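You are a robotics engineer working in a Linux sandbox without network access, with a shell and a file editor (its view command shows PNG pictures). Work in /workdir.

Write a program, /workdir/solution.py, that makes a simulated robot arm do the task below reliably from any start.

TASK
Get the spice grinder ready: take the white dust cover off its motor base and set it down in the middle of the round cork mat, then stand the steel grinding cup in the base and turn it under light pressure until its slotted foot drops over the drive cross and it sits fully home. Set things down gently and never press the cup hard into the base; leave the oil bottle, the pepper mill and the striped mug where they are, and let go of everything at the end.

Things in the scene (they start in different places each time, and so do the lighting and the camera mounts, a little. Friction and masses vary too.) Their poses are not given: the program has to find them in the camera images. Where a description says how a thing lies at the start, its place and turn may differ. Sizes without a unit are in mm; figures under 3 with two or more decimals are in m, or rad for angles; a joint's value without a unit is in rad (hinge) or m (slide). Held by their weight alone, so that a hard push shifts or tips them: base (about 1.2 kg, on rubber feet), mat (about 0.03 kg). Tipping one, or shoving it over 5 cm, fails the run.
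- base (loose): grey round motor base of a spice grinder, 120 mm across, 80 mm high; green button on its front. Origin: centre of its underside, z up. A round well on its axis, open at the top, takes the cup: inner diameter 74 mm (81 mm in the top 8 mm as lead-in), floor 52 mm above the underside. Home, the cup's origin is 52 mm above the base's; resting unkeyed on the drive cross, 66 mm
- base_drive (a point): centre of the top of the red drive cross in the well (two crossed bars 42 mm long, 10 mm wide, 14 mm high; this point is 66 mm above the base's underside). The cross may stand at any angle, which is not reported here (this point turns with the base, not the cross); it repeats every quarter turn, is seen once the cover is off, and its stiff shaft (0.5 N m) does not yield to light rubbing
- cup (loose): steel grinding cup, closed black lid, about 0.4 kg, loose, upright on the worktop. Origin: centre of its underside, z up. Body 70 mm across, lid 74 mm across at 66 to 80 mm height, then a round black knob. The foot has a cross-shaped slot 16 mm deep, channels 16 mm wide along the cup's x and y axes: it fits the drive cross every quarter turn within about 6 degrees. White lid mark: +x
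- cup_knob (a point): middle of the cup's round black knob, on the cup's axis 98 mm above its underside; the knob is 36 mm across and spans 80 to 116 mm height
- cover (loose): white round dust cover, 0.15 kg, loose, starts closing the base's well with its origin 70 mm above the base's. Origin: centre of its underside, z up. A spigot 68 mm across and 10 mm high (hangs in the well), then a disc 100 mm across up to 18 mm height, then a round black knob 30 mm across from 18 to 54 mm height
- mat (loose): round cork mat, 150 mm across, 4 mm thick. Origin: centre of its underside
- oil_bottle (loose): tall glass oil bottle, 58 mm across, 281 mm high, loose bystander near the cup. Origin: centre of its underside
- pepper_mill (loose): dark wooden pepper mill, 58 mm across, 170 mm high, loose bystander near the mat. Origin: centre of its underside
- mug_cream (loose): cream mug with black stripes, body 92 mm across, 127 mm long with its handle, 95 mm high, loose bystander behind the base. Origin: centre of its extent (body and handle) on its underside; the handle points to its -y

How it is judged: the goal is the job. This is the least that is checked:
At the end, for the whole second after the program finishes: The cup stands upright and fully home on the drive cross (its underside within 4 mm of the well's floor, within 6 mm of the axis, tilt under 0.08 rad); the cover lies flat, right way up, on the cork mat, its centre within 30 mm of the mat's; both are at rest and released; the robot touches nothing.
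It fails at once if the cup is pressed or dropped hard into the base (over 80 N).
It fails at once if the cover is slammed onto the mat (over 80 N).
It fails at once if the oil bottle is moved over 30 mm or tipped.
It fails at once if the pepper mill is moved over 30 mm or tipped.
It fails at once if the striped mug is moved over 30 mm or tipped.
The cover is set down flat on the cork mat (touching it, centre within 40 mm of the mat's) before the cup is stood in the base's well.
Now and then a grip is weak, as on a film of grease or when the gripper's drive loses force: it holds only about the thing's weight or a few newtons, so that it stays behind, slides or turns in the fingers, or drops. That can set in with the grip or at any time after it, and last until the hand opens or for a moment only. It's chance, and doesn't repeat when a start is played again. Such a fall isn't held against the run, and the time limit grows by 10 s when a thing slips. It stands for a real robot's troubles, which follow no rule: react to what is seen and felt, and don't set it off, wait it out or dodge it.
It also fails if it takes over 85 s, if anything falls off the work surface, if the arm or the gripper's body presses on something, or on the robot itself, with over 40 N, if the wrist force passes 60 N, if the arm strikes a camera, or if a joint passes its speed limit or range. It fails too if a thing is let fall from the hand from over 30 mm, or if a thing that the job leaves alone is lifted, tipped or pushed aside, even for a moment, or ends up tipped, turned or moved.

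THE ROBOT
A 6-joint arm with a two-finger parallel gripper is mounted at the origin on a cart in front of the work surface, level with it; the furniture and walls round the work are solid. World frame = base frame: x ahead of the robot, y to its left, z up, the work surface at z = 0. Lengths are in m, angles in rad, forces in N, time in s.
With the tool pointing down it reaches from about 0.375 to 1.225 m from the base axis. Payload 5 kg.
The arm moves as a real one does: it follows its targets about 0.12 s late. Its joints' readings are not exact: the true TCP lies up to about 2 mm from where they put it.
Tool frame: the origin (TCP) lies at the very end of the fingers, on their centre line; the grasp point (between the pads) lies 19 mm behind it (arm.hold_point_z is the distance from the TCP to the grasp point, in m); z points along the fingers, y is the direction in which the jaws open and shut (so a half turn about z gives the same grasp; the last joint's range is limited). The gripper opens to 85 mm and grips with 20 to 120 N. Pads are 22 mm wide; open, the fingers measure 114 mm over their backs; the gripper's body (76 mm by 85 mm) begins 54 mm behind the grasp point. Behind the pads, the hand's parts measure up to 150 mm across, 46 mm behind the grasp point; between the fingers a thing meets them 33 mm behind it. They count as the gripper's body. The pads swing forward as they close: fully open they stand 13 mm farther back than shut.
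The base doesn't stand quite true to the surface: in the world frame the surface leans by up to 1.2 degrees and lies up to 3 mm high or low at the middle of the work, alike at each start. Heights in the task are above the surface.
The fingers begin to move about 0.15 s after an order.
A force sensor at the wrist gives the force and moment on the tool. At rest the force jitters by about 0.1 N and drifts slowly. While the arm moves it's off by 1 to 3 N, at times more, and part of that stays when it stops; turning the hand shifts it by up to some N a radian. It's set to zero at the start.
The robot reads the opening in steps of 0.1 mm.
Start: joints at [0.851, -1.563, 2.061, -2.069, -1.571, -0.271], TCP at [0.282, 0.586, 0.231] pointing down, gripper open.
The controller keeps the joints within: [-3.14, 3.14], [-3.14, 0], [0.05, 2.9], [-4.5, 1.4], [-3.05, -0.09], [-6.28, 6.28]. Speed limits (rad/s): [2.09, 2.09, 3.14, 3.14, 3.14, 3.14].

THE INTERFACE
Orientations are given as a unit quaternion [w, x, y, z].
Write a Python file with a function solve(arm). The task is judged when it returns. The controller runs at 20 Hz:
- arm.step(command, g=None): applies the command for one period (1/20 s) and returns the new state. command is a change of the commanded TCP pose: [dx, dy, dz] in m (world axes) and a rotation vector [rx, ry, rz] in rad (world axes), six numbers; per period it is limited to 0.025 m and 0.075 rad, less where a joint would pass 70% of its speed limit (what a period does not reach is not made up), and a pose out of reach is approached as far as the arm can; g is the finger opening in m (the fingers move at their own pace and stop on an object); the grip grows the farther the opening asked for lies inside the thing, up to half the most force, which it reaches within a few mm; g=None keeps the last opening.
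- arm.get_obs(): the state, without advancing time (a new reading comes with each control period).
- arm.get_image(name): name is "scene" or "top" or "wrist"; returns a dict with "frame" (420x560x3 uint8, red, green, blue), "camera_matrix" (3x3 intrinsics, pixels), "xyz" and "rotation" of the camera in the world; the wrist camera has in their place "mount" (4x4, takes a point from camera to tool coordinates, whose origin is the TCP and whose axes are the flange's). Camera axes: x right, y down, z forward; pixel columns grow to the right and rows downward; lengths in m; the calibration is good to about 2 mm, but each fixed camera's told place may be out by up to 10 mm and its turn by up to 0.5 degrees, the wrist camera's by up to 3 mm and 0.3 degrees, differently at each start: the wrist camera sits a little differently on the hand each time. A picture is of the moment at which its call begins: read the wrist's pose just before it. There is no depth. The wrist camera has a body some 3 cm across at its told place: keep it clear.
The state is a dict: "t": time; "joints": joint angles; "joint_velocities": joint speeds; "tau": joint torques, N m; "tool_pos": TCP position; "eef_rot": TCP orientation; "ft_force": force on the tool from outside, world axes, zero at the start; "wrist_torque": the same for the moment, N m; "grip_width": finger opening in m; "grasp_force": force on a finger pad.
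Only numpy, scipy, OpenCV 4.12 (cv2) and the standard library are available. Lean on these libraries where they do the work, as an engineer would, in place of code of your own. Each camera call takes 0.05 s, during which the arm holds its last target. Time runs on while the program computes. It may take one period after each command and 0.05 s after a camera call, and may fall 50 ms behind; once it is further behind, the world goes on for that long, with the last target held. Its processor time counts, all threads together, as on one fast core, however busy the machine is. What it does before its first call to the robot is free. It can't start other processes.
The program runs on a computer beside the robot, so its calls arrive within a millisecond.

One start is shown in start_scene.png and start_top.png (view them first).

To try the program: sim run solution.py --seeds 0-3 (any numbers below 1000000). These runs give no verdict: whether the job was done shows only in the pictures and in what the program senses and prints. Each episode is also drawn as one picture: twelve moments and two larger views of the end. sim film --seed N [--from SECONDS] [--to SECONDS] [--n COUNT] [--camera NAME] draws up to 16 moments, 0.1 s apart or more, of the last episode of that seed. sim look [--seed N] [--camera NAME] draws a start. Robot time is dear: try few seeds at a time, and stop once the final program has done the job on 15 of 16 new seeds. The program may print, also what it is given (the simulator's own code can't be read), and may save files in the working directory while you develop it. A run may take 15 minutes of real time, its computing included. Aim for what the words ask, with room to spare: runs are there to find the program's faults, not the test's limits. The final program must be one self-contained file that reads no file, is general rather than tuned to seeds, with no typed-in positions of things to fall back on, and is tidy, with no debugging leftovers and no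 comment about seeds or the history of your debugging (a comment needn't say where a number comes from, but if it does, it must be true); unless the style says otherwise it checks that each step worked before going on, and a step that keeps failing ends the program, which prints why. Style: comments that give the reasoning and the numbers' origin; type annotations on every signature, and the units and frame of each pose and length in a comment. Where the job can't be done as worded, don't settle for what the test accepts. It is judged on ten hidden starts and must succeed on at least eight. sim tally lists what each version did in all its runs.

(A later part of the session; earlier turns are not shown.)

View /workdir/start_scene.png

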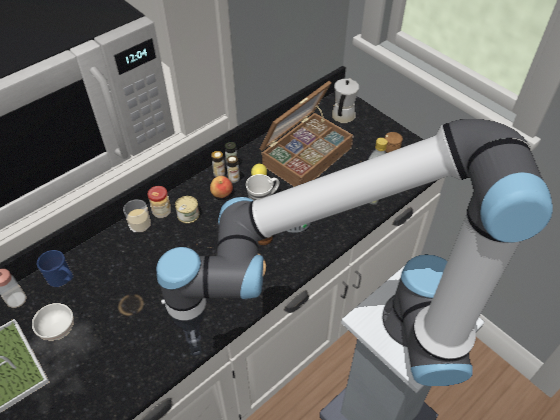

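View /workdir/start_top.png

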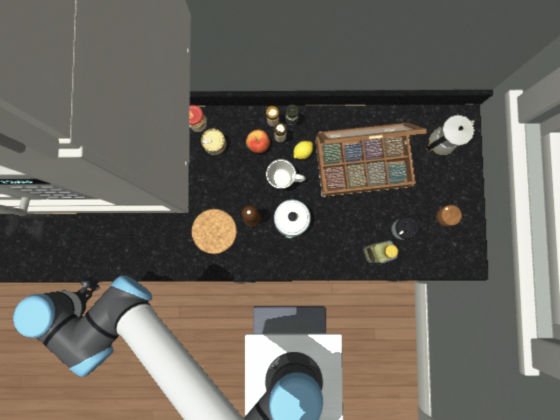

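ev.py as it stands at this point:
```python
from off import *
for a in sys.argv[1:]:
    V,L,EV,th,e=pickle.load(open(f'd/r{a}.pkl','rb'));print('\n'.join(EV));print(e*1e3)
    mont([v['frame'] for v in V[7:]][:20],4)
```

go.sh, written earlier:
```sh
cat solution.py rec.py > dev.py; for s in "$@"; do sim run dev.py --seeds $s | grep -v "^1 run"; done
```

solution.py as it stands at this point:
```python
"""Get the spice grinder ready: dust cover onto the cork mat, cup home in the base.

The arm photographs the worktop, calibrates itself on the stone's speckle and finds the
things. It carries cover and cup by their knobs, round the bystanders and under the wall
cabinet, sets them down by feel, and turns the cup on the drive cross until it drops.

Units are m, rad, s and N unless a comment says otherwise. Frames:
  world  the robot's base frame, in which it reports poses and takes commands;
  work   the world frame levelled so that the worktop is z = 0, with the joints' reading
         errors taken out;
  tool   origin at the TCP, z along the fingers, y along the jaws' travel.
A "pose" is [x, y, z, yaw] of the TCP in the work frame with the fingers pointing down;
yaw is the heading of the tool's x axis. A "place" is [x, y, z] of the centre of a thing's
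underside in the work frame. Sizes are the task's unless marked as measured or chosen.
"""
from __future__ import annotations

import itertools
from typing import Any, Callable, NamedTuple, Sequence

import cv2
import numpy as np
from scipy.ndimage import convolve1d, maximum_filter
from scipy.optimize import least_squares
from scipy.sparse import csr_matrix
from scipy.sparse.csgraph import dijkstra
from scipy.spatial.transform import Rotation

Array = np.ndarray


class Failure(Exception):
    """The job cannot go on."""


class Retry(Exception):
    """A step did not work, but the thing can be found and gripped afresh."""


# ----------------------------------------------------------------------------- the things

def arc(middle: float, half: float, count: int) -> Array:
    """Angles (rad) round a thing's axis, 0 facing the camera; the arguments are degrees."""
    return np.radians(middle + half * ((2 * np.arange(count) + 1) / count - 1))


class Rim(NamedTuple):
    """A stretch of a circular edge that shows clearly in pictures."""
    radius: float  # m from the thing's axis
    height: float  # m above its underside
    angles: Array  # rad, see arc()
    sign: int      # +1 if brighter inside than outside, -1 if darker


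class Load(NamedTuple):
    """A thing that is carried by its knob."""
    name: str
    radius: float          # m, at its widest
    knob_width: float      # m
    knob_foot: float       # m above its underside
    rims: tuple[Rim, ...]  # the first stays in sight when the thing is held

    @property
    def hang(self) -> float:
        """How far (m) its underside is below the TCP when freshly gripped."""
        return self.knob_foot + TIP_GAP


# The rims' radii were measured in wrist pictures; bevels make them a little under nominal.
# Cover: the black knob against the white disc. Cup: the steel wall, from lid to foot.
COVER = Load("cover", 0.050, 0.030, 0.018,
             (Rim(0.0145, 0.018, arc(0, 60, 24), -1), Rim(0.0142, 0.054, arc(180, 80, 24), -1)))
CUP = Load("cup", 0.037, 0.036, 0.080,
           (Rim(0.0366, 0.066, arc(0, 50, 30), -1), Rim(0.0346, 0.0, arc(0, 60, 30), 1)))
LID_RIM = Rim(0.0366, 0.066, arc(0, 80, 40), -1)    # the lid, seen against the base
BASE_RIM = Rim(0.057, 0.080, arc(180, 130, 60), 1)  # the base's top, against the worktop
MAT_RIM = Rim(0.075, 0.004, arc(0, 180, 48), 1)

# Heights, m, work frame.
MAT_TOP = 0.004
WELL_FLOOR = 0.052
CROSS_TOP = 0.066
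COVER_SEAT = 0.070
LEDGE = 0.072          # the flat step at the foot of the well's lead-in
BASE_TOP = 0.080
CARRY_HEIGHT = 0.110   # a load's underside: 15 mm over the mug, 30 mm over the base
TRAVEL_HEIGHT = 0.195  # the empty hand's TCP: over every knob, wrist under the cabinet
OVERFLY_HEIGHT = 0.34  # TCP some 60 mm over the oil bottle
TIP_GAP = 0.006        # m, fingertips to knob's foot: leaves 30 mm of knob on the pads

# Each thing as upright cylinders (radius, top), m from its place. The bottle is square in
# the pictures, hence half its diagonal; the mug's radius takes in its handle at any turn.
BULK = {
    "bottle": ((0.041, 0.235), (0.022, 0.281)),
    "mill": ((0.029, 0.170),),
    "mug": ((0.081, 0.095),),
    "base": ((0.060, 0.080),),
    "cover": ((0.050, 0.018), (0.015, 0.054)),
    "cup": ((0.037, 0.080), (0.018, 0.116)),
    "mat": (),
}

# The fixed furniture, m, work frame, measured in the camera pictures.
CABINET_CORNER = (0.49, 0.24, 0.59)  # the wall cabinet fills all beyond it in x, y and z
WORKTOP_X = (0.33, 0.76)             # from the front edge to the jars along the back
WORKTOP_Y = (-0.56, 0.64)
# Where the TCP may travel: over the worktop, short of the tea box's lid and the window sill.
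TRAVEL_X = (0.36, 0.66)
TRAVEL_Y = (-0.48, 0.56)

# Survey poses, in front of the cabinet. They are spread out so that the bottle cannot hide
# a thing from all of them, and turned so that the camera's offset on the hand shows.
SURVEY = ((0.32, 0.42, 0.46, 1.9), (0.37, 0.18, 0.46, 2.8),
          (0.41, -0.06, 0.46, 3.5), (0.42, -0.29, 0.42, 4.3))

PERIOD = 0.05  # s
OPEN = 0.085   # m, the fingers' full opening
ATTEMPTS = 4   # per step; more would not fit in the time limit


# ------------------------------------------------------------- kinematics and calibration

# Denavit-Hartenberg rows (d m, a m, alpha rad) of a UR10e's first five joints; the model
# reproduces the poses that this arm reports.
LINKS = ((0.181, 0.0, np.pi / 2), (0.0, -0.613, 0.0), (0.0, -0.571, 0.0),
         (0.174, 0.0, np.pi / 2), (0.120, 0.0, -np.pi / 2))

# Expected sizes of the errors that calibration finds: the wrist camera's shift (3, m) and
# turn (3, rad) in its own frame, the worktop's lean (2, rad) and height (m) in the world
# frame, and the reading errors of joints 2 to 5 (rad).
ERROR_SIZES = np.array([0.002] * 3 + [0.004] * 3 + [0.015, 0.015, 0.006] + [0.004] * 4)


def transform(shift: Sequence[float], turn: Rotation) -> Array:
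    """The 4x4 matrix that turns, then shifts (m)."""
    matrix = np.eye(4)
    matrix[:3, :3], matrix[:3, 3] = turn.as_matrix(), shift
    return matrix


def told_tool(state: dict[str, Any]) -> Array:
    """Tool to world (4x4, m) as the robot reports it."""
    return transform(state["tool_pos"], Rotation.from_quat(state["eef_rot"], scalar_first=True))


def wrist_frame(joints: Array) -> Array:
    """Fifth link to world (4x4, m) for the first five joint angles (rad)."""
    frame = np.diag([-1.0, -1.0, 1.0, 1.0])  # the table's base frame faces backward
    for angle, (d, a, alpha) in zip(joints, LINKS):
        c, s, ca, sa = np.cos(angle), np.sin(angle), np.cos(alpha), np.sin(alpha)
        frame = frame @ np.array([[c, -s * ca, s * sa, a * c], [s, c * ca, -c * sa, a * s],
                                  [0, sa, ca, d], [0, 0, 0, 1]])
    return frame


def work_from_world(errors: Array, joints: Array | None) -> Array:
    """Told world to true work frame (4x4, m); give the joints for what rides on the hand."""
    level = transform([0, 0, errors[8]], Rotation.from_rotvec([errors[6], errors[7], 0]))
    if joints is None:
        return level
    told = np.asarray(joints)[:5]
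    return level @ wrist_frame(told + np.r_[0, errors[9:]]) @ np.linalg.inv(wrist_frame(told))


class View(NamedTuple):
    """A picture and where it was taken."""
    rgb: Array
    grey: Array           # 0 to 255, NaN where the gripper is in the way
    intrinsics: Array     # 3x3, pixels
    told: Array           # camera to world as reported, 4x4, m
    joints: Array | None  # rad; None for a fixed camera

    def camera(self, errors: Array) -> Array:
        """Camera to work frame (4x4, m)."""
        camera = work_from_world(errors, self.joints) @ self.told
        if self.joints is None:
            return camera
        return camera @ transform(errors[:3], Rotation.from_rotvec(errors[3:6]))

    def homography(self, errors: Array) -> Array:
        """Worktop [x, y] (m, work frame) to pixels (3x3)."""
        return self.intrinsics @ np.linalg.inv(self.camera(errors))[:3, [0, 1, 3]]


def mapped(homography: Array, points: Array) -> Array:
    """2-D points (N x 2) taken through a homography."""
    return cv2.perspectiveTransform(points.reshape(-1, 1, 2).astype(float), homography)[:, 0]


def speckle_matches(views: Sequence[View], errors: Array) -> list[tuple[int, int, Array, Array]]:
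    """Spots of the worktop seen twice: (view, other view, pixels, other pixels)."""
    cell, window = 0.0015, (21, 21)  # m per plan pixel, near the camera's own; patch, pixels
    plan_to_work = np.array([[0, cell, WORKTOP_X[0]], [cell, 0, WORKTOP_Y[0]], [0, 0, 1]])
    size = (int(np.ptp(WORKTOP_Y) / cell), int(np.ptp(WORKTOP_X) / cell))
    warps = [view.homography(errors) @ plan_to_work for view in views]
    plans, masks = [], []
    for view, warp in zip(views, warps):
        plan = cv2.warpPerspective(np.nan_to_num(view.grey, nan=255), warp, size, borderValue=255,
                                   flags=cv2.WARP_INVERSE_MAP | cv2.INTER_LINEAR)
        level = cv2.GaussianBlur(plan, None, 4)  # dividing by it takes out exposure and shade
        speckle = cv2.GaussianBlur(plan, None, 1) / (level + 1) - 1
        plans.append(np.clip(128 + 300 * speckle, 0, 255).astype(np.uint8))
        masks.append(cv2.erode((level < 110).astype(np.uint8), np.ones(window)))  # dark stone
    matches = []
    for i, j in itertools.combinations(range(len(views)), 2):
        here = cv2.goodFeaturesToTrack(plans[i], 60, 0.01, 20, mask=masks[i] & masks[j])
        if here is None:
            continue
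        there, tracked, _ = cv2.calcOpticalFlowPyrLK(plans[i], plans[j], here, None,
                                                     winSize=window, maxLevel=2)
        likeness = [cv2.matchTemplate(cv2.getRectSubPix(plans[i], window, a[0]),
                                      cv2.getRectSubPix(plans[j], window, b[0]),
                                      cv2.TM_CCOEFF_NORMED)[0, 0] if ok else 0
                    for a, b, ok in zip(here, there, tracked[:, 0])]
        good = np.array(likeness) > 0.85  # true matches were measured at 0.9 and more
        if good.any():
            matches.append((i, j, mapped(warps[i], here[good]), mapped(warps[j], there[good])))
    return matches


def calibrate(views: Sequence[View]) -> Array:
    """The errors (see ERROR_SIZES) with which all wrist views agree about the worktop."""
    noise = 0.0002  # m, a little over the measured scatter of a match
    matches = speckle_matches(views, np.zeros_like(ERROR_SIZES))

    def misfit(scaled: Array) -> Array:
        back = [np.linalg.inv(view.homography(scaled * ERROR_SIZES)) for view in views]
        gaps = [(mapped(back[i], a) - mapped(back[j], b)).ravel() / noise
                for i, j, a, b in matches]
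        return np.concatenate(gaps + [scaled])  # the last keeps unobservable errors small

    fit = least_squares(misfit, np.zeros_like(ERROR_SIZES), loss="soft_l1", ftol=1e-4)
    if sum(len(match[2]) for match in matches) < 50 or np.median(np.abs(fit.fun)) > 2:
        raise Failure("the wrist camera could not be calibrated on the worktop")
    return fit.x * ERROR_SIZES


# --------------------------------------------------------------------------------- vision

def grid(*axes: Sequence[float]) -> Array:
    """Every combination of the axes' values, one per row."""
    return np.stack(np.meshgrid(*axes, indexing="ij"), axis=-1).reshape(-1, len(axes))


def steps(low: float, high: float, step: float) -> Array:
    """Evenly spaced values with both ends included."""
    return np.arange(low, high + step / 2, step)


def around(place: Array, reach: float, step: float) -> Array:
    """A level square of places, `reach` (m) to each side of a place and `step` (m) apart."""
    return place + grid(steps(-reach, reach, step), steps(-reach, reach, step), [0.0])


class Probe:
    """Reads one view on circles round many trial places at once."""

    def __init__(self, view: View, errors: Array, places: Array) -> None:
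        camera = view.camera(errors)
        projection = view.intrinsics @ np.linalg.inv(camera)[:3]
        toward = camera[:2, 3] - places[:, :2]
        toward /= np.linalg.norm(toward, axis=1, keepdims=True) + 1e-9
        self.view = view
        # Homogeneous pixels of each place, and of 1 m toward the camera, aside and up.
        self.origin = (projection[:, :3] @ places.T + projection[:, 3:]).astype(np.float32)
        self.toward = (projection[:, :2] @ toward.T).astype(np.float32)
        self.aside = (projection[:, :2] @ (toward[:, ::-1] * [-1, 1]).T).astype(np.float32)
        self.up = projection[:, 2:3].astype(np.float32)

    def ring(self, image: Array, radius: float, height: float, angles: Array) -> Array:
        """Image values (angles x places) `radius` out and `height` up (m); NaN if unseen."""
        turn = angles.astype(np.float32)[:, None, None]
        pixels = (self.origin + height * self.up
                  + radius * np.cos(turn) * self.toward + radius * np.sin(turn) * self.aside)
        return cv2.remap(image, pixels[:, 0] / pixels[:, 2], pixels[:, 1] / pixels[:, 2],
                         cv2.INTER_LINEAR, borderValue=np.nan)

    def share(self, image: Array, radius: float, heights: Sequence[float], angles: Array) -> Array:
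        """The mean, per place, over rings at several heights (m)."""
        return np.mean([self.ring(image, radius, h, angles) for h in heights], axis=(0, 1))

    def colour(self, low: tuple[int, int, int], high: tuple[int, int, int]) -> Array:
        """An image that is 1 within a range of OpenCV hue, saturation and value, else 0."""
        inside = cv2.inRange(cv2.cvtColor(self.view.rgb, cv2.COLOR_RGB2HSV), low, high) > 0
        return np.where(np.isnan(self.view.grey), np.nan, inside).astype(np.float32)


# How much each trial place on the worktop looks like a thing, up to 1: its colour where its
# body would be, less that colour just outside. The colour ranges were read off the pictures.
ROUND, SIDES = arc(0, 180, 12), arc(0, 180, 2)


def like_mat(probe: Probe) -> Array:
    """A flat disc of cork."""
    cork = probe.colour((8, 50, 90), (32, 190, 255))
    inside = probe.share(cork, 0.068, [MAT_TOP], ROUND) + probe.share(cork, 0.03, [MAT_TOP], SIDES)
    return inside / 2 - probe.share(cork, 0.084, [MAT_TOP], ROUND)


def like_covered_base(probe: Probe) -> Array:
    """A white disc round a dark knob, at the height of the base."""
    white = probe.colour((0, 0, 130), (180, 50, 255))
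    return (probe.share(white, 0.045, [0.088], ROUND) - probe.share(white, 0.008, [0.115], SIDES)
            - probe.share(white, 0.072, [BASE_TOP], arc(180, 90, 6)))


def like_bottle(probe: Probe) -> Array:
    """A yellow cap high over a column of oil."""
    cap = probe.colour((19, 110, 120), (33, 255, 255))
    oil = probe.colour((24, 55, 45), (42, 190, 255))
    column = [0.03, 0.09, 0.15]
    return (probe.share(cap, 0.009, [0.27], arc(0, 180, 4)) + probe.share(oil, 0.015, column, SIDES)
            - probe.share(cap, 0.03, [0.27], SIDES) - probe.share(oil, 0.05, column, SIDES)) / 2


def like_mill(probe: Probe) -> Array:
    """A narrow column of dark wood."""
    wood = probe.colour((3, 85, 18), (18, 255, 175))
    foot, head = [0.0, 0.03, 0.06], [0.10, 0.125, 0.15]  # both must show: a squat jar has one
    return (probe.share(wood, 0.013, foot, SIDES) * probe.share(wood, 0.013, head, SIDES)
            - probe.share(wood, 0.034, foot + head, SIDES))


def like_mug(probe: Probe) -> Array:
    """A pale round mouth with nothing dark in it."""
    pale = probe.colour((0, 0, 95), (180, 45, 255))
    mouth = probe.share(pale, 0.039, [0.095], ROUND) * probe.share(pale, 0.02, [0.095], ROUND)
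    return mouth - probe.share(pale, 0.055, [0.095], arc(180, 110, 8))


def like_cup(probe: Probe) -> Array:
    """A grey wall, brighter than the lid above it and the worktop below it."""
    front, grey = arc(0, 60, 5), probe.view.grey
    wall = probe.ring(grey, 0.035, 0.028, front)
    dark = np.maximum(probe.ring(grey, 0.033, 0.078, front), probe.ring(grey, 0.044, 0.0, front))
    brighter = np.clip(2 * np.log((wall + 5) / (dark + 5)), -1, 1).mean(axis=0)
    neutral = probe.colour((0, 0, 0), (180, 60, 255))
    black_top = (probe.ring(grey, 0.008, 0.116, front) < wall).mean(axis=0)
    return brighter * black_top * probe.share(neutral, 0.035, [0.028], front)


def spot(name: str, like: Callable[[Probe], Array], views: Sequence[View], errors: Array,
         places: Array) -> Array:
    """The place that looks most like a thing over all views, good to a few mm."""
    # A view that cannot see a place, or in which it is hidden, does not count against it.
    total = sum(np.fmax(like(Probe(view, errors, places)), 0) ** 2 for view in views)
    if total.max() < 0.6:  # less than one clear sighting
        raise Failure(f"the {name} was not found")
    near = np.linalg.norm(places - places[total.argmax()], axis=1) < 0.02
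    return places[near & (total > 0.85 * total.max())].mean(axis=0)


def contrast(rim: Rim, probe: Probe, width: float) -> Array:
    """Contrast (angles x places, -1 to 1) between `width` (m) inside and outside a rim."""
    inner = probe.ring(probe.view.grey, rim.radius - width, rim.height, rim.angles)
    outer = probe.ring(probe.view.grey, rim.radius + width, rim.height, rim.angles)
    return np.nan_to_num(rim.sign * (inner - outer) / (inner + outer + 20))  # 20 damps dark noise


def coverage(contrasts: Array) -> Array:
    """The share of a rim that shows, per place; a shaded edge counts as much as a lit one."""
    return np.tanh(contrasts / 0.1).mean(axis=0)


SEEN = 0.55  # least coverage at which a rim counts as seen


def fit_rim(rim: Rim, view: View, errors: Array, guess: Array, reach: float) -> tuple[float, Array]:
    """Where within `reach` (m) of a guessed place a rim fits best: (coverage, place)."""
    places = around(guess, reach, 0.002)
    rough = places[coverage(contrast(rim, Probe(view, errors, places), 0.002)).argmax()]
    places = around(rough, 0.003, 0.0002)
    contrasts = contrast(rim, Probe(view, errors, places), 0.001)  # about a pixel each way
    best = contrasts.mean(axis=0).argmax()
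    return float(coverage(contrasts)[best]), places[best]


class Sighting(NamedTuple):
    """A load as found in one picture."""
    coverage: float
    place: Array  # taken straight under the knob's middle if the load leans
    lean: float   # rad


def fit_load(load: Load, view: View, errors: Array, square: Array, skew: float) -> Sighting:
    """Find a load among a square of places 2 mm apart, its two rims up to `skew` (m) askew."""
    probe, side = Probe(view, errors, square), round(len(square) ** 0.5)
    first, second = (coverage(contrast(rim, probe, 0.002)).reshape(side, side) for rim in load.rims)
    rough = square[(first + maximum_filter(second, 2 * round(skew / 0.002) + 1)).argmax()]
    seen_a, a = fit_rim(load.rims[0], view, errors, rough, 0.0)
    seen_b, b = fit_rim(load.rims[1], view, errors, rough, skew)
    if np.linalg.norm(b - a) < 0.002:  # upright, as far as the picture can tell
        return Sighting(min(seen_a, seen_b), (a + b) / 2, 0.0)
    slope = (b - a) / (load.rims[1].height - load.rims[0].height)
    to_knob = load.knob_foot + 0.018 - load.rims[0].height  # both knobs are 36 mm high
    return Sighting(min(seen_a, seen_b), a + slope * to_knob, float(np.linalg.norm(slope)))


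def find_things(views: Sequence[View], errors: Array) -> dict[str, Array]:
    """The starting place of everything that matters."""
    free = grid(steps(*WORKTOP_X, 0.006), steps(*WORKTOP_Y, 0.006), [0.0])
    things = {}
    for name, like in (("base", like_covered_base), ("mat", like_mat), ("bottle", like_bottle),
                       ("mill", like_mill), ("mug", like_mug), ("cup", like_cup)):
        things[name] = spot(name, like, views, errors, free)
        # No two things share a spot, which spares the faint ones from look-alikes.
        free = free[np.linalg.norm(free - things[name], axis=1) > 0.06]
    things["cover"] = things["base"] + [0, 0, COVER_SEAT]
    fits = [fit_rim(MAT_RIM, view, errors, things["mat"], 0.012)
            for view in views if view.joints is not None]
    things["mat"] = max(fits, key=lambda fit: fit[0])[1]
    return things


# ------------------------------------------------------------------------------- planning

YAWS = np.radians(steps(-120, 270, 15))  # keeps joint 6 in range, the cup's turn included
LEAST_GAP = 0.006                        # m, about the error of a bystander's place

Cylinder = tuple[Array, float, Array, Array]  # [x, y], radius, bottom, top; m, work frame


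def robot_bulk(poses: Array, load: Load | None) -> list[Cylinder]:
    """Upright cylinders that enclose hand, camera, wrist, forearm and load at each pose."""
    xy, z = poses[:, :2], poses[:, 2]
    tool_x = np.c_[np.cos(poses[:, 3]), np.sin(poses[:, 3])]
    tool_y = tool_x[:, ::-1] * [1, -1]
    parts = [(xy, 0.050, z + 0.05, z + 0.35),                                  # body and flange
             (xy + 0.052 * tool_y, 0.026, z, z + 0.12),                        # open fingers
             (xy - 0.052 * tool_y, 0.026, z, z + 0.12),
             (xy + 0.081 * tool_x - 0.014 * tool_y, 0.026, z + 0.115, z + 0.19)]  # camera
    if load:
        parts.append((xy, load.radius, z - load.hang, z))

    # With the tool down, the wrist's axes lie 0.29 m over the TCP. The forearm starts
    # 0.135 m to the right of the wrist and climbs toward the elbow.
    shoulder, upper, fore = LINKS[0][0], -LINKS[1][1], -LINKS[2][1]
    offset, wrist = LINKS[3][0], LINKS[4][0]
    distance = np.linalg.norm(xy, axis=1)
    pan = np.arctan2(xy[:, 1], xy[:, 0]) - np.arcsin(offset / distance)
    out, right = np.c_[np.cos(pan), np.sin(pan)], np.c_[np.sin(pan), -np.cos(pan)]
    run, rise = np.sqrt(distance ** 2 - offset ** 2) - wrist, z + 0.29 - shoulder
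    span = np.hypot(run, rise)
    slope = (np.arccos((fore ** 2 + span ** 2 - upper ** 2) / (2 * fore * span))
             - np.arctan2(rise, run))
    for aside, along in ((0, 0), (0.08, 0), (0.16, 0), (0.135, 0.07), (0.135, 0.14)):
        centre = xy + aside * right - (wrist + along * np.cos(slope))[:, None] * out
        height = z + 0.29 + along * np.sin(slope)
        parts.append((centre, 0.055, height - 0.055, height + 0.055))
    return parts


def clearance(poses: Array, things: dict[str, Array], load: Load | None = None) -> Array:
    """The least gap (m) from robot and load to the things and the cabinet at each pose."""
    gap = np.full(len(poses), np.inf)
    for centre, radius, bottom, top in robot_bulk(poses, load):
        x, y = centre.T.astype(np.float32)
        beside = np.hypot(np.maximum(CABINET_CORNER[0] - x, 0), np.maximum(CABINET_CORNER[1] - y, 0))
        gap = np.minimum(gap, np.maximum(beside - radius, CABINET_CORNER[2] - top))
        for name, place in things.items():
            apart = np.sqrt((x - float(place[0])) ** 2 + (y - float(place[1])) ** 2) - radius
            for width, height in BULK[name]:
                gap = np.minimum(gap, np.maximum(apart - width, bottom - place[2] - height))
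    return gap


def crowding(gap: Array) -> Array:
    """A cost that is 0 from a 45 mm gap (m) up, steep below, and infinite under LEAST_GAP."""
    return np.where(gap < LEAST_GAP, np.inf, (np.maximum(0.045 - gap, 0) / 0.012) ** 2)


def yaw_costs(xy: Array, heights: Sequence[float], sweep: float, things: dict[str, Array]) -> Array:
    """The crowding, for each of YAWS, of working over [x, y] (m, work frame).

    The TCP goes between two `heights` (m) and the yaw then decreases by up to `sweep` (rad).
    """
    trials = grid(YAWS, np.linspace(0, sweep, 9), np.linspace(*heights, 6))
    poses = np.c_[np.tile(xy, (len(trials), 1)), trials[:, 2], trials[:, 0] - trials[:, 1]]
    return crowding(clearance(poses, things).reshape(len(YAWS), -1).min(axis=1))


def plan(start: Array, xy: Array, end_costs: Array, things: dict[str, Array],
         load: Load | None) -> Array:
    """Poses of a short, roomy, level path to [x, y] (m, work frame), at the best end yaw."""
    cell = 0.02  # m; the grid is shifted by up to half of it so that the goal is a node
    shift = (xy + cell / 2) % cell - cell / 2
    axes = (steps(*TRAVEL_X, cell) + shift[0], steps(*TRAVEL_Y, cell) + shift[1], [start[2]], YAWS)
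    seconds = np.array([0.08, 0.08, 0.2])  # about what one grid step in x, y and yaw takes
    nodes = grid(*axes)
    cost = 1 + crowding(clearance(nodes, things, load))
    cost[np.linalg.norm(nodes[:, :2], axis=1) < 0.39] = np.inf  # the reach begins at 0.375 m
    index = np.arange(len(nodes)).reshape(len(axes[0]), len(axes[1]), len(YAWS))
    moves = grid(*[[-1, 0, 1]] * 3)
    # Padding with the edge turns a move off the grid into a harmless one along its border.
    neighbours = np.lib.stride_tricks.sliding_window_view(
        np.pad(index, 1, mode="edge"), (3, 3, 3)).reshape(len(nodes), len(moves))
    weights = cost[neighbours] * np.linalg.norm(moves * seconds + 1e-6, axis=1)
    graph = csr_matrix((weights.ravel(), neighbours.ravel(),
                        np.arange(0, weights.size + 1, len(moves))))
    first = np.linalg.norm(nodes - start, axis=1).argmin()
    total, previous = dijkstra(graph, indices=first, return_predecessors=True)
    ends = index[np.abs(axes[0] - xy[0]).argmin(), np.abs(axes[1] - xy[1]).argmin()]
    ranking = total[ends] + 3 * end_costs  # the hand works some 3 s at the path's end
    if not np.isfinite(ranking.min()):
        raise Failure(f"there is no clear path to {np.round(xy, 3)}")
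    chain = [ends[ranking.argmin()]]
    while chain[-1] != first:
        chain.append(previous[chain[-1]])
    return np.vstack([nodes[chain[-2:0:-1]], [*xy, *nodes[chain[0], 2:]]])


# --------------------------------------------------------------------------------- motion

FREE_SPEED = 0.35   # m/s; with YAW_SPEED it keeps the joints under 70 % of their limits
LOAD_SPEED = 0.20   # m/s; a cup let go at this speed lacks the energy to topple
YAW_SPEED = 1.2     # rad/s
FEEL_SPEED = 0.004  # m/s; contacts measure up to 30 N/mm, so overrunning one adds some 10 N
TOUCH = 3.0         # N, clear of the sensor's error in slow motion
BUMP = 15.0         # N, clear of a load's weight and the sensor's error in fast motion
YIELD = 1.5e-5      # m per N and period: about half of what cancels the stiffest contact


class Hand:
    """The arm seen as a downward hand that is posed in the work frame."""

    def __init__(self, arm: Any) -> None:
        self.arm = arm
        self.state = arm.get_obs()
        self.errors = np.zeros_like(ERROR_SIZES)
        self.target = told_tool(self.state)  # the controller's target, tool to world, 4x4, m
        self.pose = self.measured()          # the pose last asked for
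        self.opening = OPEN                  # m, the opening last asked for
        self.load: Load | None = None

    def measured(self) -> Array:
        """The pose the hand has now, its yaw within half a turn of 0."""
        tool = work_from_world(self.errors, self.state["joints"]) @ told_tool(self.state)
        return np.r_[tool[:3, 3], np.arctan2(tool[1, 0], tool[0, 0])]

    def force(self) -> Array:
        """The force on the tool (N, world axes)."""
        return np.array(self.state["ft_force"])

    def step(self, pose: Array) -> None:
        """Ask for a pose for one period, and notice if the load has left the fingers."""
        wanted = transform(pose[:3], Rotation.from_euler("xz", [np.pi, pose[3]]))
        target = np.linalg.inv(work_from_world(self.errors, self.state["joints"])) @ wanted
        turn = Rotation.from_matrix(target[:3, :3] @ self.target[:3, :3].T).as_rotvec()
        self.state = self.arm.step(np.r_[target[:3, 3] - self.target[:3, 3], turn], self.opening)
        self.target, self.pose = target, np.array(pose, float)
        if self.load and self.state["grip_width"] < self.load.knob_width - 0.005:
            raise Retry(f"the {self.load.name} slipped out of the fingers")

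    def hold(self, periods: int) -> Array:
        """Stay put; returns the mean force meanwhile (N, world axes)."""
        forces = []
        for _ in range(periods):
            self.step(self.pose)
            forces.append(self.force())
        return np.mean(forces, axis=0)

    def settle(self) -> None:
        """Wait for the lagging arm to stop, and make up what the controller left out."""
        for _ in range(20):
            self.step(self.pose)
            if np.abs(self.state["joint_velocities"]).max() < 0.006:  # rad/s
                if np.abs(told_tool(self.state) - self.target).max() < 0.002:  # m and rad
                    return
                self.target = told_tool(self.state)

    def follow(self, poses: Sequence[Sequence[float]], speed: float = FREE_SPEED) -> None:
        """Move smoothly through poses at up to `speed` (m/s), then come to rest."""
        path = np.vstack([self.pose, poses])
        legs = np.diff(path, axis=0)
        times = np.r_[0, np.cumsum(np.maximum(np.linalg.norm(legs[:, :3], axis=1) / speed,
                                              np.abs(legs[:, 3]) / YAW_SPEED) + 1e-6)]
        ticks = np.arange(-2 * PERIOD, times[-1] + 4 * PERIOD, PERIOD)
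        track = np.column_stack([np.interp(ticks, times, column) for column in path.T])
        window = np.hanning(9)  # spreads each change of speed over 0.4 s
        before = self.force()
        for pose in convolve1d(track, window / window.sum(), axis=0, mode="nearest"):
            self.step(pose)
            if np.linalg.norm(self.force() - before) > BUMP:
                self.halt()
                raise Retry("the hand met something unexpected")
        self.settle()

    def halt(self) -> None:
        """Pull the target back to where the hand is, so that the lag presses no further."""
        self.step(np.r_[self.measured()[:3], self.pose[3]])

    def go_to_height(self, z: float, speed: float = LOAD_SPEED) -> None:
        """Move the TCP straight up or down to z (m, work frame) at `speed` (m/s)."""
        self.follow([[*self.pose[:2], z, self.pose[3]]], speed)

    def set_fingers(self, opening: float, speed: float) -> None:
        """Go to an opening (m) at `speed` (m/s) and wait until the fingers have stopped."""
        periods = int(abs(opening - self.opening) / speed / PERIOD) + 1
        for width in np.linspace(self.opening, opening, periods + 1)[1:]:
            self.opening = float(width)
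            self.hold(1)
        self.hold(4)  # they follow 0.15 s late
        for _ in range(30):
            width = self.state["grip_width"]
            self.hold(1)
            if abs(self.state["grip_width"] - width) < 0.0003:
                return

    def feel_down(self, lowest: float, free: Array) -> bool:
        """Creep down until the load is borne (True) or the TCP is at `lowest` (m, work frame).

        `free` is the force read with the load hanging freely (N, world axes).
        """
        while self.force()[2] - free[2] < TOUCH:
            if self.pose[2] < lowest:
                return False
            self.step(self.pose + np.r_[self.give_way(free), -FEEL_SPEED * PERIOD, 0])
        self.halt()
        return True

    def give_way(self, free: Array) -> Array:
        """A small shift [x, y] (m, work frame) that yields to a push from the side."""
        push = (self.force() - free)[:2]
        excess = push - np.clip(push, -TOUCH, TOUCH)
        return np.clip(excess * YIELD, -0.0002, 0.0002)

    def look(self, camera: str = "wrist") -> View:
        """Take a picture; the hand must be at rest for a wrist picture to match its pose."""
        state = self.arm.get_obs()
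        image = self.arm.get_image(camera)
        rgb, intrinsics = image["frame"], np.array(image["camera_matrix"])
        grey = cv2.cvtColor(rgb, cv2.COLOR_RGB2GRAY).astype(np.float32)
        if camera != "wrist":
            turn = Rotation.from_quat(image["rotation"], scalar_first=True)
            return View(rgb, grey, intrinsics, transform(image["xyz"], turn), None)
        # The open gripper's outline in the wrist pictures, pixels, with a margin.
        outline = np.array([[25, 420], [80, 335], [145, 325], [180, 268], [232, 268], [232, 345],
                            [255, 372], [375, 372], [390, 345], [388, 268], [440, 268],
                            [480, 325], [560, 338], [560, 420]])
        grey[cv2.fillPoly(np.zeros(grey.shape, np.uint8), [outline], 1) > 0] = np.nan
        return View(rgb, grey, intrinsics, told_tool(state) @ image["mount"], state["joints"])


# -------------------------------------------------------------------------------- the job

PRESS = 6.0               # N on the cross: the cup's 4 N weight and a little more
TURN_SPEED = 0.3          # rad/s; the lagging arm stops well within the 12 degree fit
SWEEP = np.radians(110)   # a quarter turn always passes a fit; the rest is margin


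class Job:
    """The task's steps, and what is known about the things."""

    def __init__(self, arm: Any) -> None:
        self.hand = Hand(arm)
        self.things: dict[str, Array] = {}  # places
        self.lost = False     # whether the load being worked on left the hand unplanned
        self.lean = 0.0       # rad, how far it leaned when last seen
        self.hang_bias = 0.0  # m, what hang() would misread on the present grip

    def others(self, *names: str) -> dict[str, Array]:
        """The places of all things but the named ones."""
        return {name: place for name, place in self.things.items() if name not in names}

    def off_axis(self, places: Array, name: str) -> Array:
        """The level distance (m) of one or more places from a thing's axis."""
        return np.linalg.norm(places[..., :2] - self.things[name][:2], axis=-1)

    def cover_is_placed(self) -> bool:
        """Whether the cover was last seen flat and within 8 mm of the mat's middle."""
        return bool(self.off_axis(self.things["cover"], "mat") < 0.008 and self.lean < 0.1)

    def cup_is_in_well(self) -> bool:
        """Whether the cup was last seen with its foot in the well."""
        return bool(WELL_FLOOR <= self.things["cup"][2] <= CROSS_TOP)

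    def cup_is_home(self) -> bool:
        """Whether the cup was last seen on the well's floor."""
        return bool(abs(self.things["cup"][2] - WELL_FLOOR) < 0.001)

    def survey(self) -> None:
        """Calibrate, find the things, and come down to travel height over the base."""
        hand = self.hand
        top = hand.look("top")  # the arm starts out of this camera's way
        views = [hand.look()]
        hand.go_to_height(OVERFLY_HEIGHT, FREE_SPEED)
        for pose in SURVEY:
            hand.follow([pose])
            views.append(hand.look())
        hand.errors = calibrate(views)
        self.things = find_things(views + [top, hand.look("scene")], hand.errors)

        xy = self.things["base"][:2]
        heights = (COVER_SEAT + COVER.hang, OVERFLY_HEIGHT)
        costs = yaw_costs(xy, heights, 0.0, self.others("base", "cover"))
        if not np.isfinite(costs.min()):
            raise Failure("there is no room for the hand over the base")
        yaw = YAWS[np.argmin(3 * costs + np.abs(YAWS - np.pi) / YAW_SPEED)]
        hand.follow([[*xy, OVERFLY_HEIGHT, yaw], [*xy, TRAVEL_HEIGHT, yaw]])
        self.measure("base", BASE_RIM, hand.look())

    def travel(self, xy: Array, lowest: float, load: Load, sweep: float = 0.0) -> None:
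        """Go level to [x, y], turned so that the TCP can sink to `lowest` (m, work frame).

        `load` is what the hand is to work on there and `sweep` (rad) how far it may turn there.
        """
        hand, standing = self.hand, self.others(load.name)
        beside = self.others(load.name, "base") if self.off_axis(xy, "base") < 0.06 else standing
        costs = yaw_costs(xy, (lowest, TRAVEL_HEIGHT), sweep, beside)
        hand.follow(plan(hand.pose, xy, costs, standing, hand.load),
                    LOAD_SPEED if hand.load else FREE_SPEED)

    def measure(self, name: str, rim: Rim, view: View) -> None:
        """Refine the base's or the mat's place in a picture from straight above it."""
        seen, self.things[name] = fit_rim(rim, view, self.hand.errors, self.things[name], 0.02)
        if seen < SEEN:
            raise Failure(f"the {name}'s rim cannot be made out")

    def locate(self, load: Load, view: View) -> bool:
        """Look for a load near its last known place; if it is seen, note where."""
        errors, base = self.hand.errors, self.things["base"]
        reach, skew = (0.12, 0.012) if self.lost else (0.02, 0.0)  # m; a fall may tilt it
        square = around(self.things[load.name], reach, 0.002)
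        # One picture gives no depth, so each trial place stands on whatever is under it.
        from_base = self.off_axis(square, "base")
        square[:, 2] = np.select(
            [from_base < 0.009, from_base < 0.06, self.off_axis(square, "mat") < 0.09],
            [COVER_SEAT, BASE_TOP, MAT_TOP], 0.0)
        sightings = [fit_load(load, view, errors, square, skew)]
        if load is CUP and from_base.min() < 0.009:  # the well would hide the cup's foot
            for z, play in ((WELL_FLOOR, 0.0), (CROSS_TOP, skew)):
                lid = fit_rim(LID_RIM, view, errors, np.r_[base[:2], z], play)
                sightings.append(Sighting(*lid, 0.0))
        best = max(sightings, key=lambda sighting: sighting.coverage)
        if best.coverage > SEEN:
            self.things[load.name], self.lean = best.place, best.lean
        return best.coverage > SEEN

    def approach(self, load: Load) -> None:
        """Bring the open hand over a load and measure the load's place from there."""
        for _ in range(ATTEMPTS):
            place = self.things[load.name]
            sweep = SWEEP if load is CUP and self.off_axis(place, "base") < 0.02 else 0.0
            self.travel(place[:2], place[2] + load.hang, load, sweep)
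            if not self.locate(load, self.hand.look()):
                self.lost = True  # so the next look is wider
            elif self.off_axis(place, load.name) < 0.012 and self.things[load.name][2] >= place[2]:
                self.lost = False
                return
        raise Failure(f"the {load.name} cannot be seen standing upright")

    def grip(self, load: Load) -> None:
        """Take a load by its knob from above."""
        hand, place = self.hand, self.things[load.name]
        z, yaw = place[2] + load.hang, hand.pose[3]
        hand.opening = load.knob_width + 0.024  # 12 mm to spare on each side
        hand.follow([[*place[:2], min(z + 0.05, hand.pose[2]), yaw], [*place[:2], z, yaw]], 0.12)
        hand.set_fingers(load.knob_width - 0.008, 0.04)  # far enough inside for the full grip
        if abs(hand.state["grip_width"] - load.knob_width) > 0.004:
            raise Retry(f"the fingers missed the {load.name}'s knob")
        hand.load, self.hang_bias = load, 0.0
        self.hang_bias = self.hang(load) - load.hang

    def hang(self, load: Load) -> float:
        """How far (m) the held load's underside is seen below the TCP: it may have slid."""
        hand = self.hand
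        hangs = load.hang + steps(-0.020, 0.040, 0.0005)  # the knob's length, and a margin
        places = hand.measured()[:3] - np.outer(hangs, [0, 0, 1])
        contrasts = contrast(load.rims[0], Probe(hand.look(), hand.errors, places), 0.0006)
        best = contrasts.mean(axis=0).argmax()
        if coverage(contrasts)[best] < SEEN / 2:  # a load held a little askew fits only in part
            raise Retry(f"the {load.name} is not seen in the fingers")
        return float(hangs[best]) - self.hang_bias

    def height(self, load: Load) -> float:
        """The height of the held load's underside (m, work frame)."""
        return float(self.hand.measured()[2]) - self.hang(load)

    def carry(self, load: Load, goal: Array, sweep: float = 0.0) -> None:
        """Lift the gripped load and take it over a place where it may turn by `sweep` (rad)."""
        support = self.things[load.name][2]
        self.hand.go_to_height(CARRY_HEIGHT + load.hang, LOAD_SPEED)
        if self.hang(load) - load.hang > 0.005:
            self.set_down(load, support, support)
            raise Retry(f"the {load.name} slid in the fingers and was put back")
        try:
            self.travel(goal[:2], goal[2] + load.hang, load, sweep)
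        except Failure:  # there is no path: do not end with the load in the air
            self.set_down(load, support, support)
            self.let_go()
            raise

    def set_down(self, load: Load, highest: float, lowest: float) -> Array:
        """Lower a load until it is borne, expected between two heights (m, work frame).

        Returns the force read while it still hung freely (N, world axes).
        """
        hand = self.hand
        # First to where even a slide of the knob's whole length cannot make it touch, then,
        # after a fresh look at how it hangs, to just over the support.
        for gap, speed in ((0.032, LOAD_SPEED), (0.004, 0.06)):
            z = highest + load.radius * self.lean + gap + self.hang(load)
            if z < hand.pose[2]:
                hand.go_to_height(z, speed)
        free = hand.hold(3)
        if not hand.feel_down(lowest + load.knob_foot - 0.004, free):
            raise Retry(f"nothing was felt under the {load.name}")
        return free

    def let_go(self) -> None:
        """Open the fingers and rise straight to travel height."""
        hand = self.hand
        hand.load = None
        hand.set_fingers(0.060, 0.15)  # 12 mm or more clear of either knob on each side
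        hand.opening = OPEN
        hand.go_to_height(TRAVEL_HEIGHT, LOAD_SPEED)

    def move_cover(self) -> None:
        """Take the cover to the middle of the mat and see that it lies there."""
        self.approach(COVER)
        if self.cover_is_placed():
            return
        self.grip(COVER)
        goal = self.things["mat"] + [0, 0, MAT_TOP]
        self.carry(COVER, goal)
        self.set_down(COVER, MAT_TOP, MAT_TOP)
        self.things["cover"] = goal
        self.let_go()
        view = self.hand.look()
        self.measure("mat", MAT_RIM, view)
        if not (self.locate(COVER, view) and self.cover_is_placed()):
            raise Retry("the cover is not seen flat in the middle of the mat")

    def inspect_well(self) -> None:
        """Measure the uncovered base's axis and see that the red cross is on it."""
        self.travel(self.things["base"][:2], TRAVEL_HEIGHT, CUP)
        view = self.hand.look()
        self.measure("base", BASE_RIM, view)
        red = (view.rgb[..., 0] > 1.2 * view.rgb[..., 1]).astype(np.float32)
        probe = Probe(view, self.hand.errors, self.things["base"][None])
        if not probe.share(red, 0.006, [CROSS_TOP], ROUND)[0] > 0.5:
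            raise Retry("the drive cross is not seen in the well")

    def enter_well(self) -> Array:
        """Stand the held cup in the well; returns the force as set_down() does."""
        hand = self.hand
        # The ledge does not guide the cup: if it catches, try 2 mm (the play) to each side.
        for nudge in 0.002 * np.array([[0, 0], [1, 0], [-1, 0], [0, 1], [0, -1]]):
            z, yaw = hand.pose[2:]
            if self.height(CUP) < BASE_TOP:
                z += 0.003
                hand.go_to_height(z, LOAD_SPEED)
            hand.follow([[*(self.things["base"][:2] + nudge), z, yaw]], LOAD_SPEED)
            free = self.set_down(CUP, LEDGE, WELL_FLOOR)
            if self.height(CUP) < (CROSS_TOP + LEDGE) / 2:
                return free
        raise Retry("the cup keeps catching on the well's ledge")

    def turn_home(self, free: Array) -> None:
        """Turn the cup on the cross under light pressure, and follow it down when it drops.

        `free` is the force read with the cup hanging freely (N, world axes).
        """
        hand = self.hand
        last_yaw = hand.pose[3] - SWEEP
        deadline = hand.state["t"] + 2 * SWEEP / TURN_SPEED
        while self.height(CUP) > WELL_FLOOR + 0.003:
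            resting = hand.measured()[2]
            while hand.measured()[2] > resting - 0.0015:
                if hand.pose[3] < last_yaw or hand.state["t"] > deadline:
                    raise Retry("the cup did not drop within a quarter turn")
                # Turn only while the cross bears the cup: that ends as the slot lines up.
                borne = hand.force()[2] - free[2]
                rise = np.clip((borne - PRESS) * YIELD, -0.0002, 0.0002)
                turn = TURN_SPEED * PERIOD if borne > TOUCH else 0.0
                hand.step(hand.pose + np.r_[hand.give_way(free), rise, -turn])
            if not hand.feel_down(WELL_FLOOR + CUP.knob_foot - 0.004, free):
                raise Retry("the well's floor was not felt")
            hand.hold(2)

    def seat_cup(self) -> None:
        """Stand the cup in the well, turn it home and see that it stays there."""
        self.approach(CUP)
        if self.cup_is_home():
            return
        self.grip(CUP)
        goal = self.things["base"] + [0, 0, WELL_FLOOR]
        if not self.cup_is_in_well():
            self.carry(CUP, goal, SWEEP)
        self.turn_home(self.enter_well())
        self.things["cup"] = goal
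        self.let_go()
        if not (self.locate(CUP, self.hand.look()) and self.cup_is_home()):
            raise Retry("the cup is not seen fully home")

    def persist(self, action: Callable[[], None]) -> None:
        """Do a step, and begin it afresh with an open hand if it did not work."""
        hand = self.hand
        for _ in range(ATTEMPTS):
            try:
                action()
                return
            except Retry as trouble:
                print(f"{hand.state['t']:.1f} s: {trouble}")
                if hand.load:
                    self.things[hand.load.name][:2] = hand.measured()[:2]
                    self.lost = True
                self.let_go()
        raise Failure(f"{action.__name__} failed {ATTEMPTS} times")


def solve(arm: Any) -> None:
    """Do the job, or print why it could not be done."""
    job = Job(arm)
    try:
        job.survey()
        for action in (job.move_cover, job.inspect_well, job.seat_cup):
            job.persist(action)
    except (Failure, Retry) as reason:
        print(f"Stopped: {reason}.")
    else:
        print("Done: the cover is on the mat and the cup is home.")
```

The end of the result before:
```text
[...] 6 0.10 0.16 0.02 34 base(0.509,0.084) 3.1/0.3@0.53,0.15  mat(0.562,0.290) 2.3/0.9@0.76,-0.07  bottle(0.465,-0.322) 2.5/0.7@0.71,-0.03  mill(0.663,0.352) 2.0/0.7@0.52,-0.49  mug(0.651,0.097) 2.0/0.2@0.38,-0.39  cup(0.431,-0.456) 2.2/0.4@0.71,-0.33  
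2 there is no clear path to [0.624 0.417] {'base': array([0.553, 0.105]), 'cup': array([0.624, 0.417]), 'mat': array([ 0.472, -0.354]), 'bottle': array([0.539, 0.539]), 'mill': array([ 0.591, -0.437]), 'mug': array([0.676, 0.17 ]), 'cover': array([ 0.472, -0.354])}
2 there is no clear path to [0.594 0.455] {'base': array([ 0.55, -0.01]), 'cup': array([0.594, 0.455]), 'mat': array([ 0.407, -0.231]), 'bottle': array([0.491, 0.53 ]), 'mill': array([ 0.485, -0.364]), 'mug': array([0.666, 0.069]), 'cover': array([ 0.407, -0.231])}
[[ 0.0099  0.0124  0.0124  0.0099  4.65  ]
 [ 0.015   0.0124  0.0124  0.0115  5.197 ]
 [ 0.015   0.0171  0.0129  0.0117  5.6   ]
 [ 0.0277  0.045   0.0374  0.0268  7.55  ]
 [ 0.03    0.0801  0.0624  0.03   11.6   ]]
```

```bash
cd /workdir; sed -i 's/total.max() < 0.6:  # less than one clear sighting/total.max() < 0.45:  # less than one fair sighting/' solution.py; sh go.sh 1 7; python3 ev.py 1 2; cp $(ls -t pics/film*_1.png | head -1) m2.png
```

View /workdir/m2.png

```text
seed 1: ran (44.19 s, 0.29 s of it while the program computed)
  peaks (forces smoothed over 0.04 s; joint_speed as a share of its limit): {'wrist_N': 9.76, 'joint_speed': 0.64}
  printed:
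    Done: the cover is on the mat and the cup is home.
    saved r1
seed 1 drawn, picture: /workdir/pics/film_11_1.png
seed 7: ran (45.51 s, 0.31 s of it while the program computed)
  peaks (forces smoothed over 0.04 s; joint_speed as a share of its limit): {'wrist_N': 7.69, 'joint_speed': 0.64}
  printed:
    Done: the cover is on the mat and the cup is home.
    saved r2
seed 7 drawn, picture: /workdir/pics/film_12_7.png
 8.94- 8.94 measure [ 0.5459  0.0475  0.1951 -2.8798] [0.5488 0.0335 0.    ]
 0.00- 8.94 survey [ 0.5459  0.0475  0.1951 -2.8798] 
 8.94- 9.39 travel [ 0.546   0.0475  0.195  -2.8798] 
 9.39- 9.39 locate [ 0.546   0.0475  0.195  -2.8798] (True, array([0.5485, 0.0342, 0.07  ]), 0.0)
 9.39- 9.99 travel [ 0.5485  0.0343  0.195  -2.8798] 
 9.99- 9.99 locate [ 0.5485  0.0343  0.195  -2.8798] (True, array([0.5485, 0.0342, 0.07  ]), 0.0)
 9.99-12.54 grip [ 0.5487  0.0342  0.0942 -2.8797] (0.028565, 59)
13.34-15.79 travel [ 0.4812 -0.2387  0.1339  2.88  ] 
12.54-15.79 carry [ 0.4812 -0.2387  0.1339  2.88  ] 
15.79-19.19 set_down [ 0.4813 -0.2389  0.0277  2.8798] [ 0.08    1.427  -1.0107]
19.19-21.19 let_go [ 0.4813 -0.2388  0.195   2.8798] 
21.19-21.19 measure [ 0.4813 -0.2388  0.195   2.8798] [ 0.4814 -0.239   0.    ]
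21.19-21.19 locate [ 0.4813 -0.2388  0.195   2.8798] (True, array([ 0.4811, -0.2387,  0.004 ]), 0.0)
21.19-22.64 travel [0.5487 0.0334 0.195  2.88  ] 
22.64-22.64 measure [0.5487 0.0334 0.195  2.88  ] [0.5488 0.0337 0.    ]
22.64-24.84 travel [ 0.531   0.4149  0.195  -2.6179] 
24.84-24.84 locate [ 0.531   0.4149  0.195  -2.6179] (True, array([0.5319, 0.4131, 0.    ]), 0.0)
24.84-27.39 grip [ 0.532   0.4132  0.0863 -2.6179] (0.03451, 59)
28.54-31.14 travel [ 0.5484  0.0339  0.1956 -2.88  ] 
27.39-31.14 carry [ 0.5484  0.0339  0.1956 -2.88  ] 
31.14-31.14 height [ 0.5484  0.0339  0.1956 -2.88  ] 0.10957599603404262
31.59-35.74 set_down [ 0.5487  0.0338  0.1528 -2.8798] [-0.4046  1.2681 -3.8626]
35.74-35.74 height [ 0.5487  0.0338  0.1528 -2.8798] 0.06582784365746681
35.74-35.74 height [ 0.5487  0.0338  0.1528 -2.8798] 0.06582784365746681
41.44-41.44 height [0.5485 0.0338 0.1389 2.9234] 0.0529018974756819
35.74-41.44 turn_home [0.5485 0.0338 0.1389 2.9234] 
41.44-42.84 let_go [0.5485 0.0338 0.195  2.9234] 
42.84-42.84 locate [0.5485 0.0338 0.195  2.9234] (True, array([0.5484, 0.0337, 0.052 ]), 0.0)
[ 2.9259 -2.5305 -0.5838  0.1579  0.3287  6.918  -6.26   -2.8011 -0.0358  0.8008 -1.183  -5.4541 -3.4842]
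 8.86- 8.86 measure [ 0.5259 -0.004   0.195  -2.3562] [ 0.5236 -0.0044  0.    ]
 0.00- 8.86 survey [ 0.5259 -0.004   0.195  -2.3562] 
 8.86- 9.31 travel [ 0.526  -0.004   0.195  -2.3562] 
 9.31- 9.31 locate [ 0.526  -0.004   0.195  -2.3562] (True, array([ 0.5242, -0.0051,  0.07  ]), 0.0)
 9.31-11.86 grip [ 0.5244 -0.0052  0.0942 -2.3562] (0.02842, 59)
12.71-15.36 travel [ 0.4596 -0.2528  0.1339 -2.618 ] 
11.86-15.36 carry [ 0.4596 -0.2528  0.1339 -2.618 ] 
15.36-18.91 set_down [ 0.4599 -0.2531  0.0275 -2.618 ] [-0.7422 -0.114  -1.1855]
18.91-20.91 let_go [ 0.4598 -0.2531  0.195  -2.618 ] 
20.91-20.91 measure [ 0.4598 -0.2531  0.195  -2.618 ] [ 0.4602 -0.2534  0.    ]
20.91-20.91 locate [ 0.4598 -0.2531  0.195  -2.618 ] (True, array([ 0.4596, -0.2529,  0.004 ]), 0.060092521257734226)
20.91-23.06 travel [ 0.5238 -0.0046  0.1951 -2.0948] 
23.06-23.06 measure [ 0.5238 -0.0046  0.1951 -2.0948] [ 0.5236 -0.0044  0.    ]
23.06-26.51 travel [0.5818 0.2441 0.1949 1.5711] 
26.51-26.51 locate [0.5818 0.2441 0.1949 1.5711] (True, array([0.5877, 0.2457, 0.    ]), 0.0)
26.51-29.11 grip [0.5879 0.2457 0.0862 1.5708] (0.03451, 59)
30.31-34.61 travel [ 0.5232 -0.0043  0.1956 -0.7854] 
29.11-34.61 carry [ 0.5232 -0.0043  0.1956 -0.7854] 
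34.61-34.61 height [ 0.5232 -0.0043  0.1956 -0.7854] 0.10964344053992635
35.06-42.66 set_down [ 0.5235 -0.0044  0.1388 -0.7854] [-0.4054 -0.6003 -4.0078]
42.66-42.66 height [ 0.5235 -0.0044  0.1388 -0.7854] 0.052844561280362565
42.66-42.66 height [ 0.5235 -0.0044  0.1388 -0.7854] 0.052844561280362565
42.66-42.66 turn_home [ 0.5235 -0.0044  0.1388 -0.7854] 
42.66-44.16 let_go [ 0.5234 -0.0044  0.195  -0.7854] 
44.16-44.16 locate [ 0.5234 -0.0044  0.195  -0.7854] (True, array([ 0.5232, -0.0046,  0.052 ]), 0.0)
[ 2.3974 -0.7088 -0.2357  2.5899 -2.5421  7.8175 -5.8573 -3.9689 -0.8938  1.3157 -1.0275 -5.2948 -3.6993]
```

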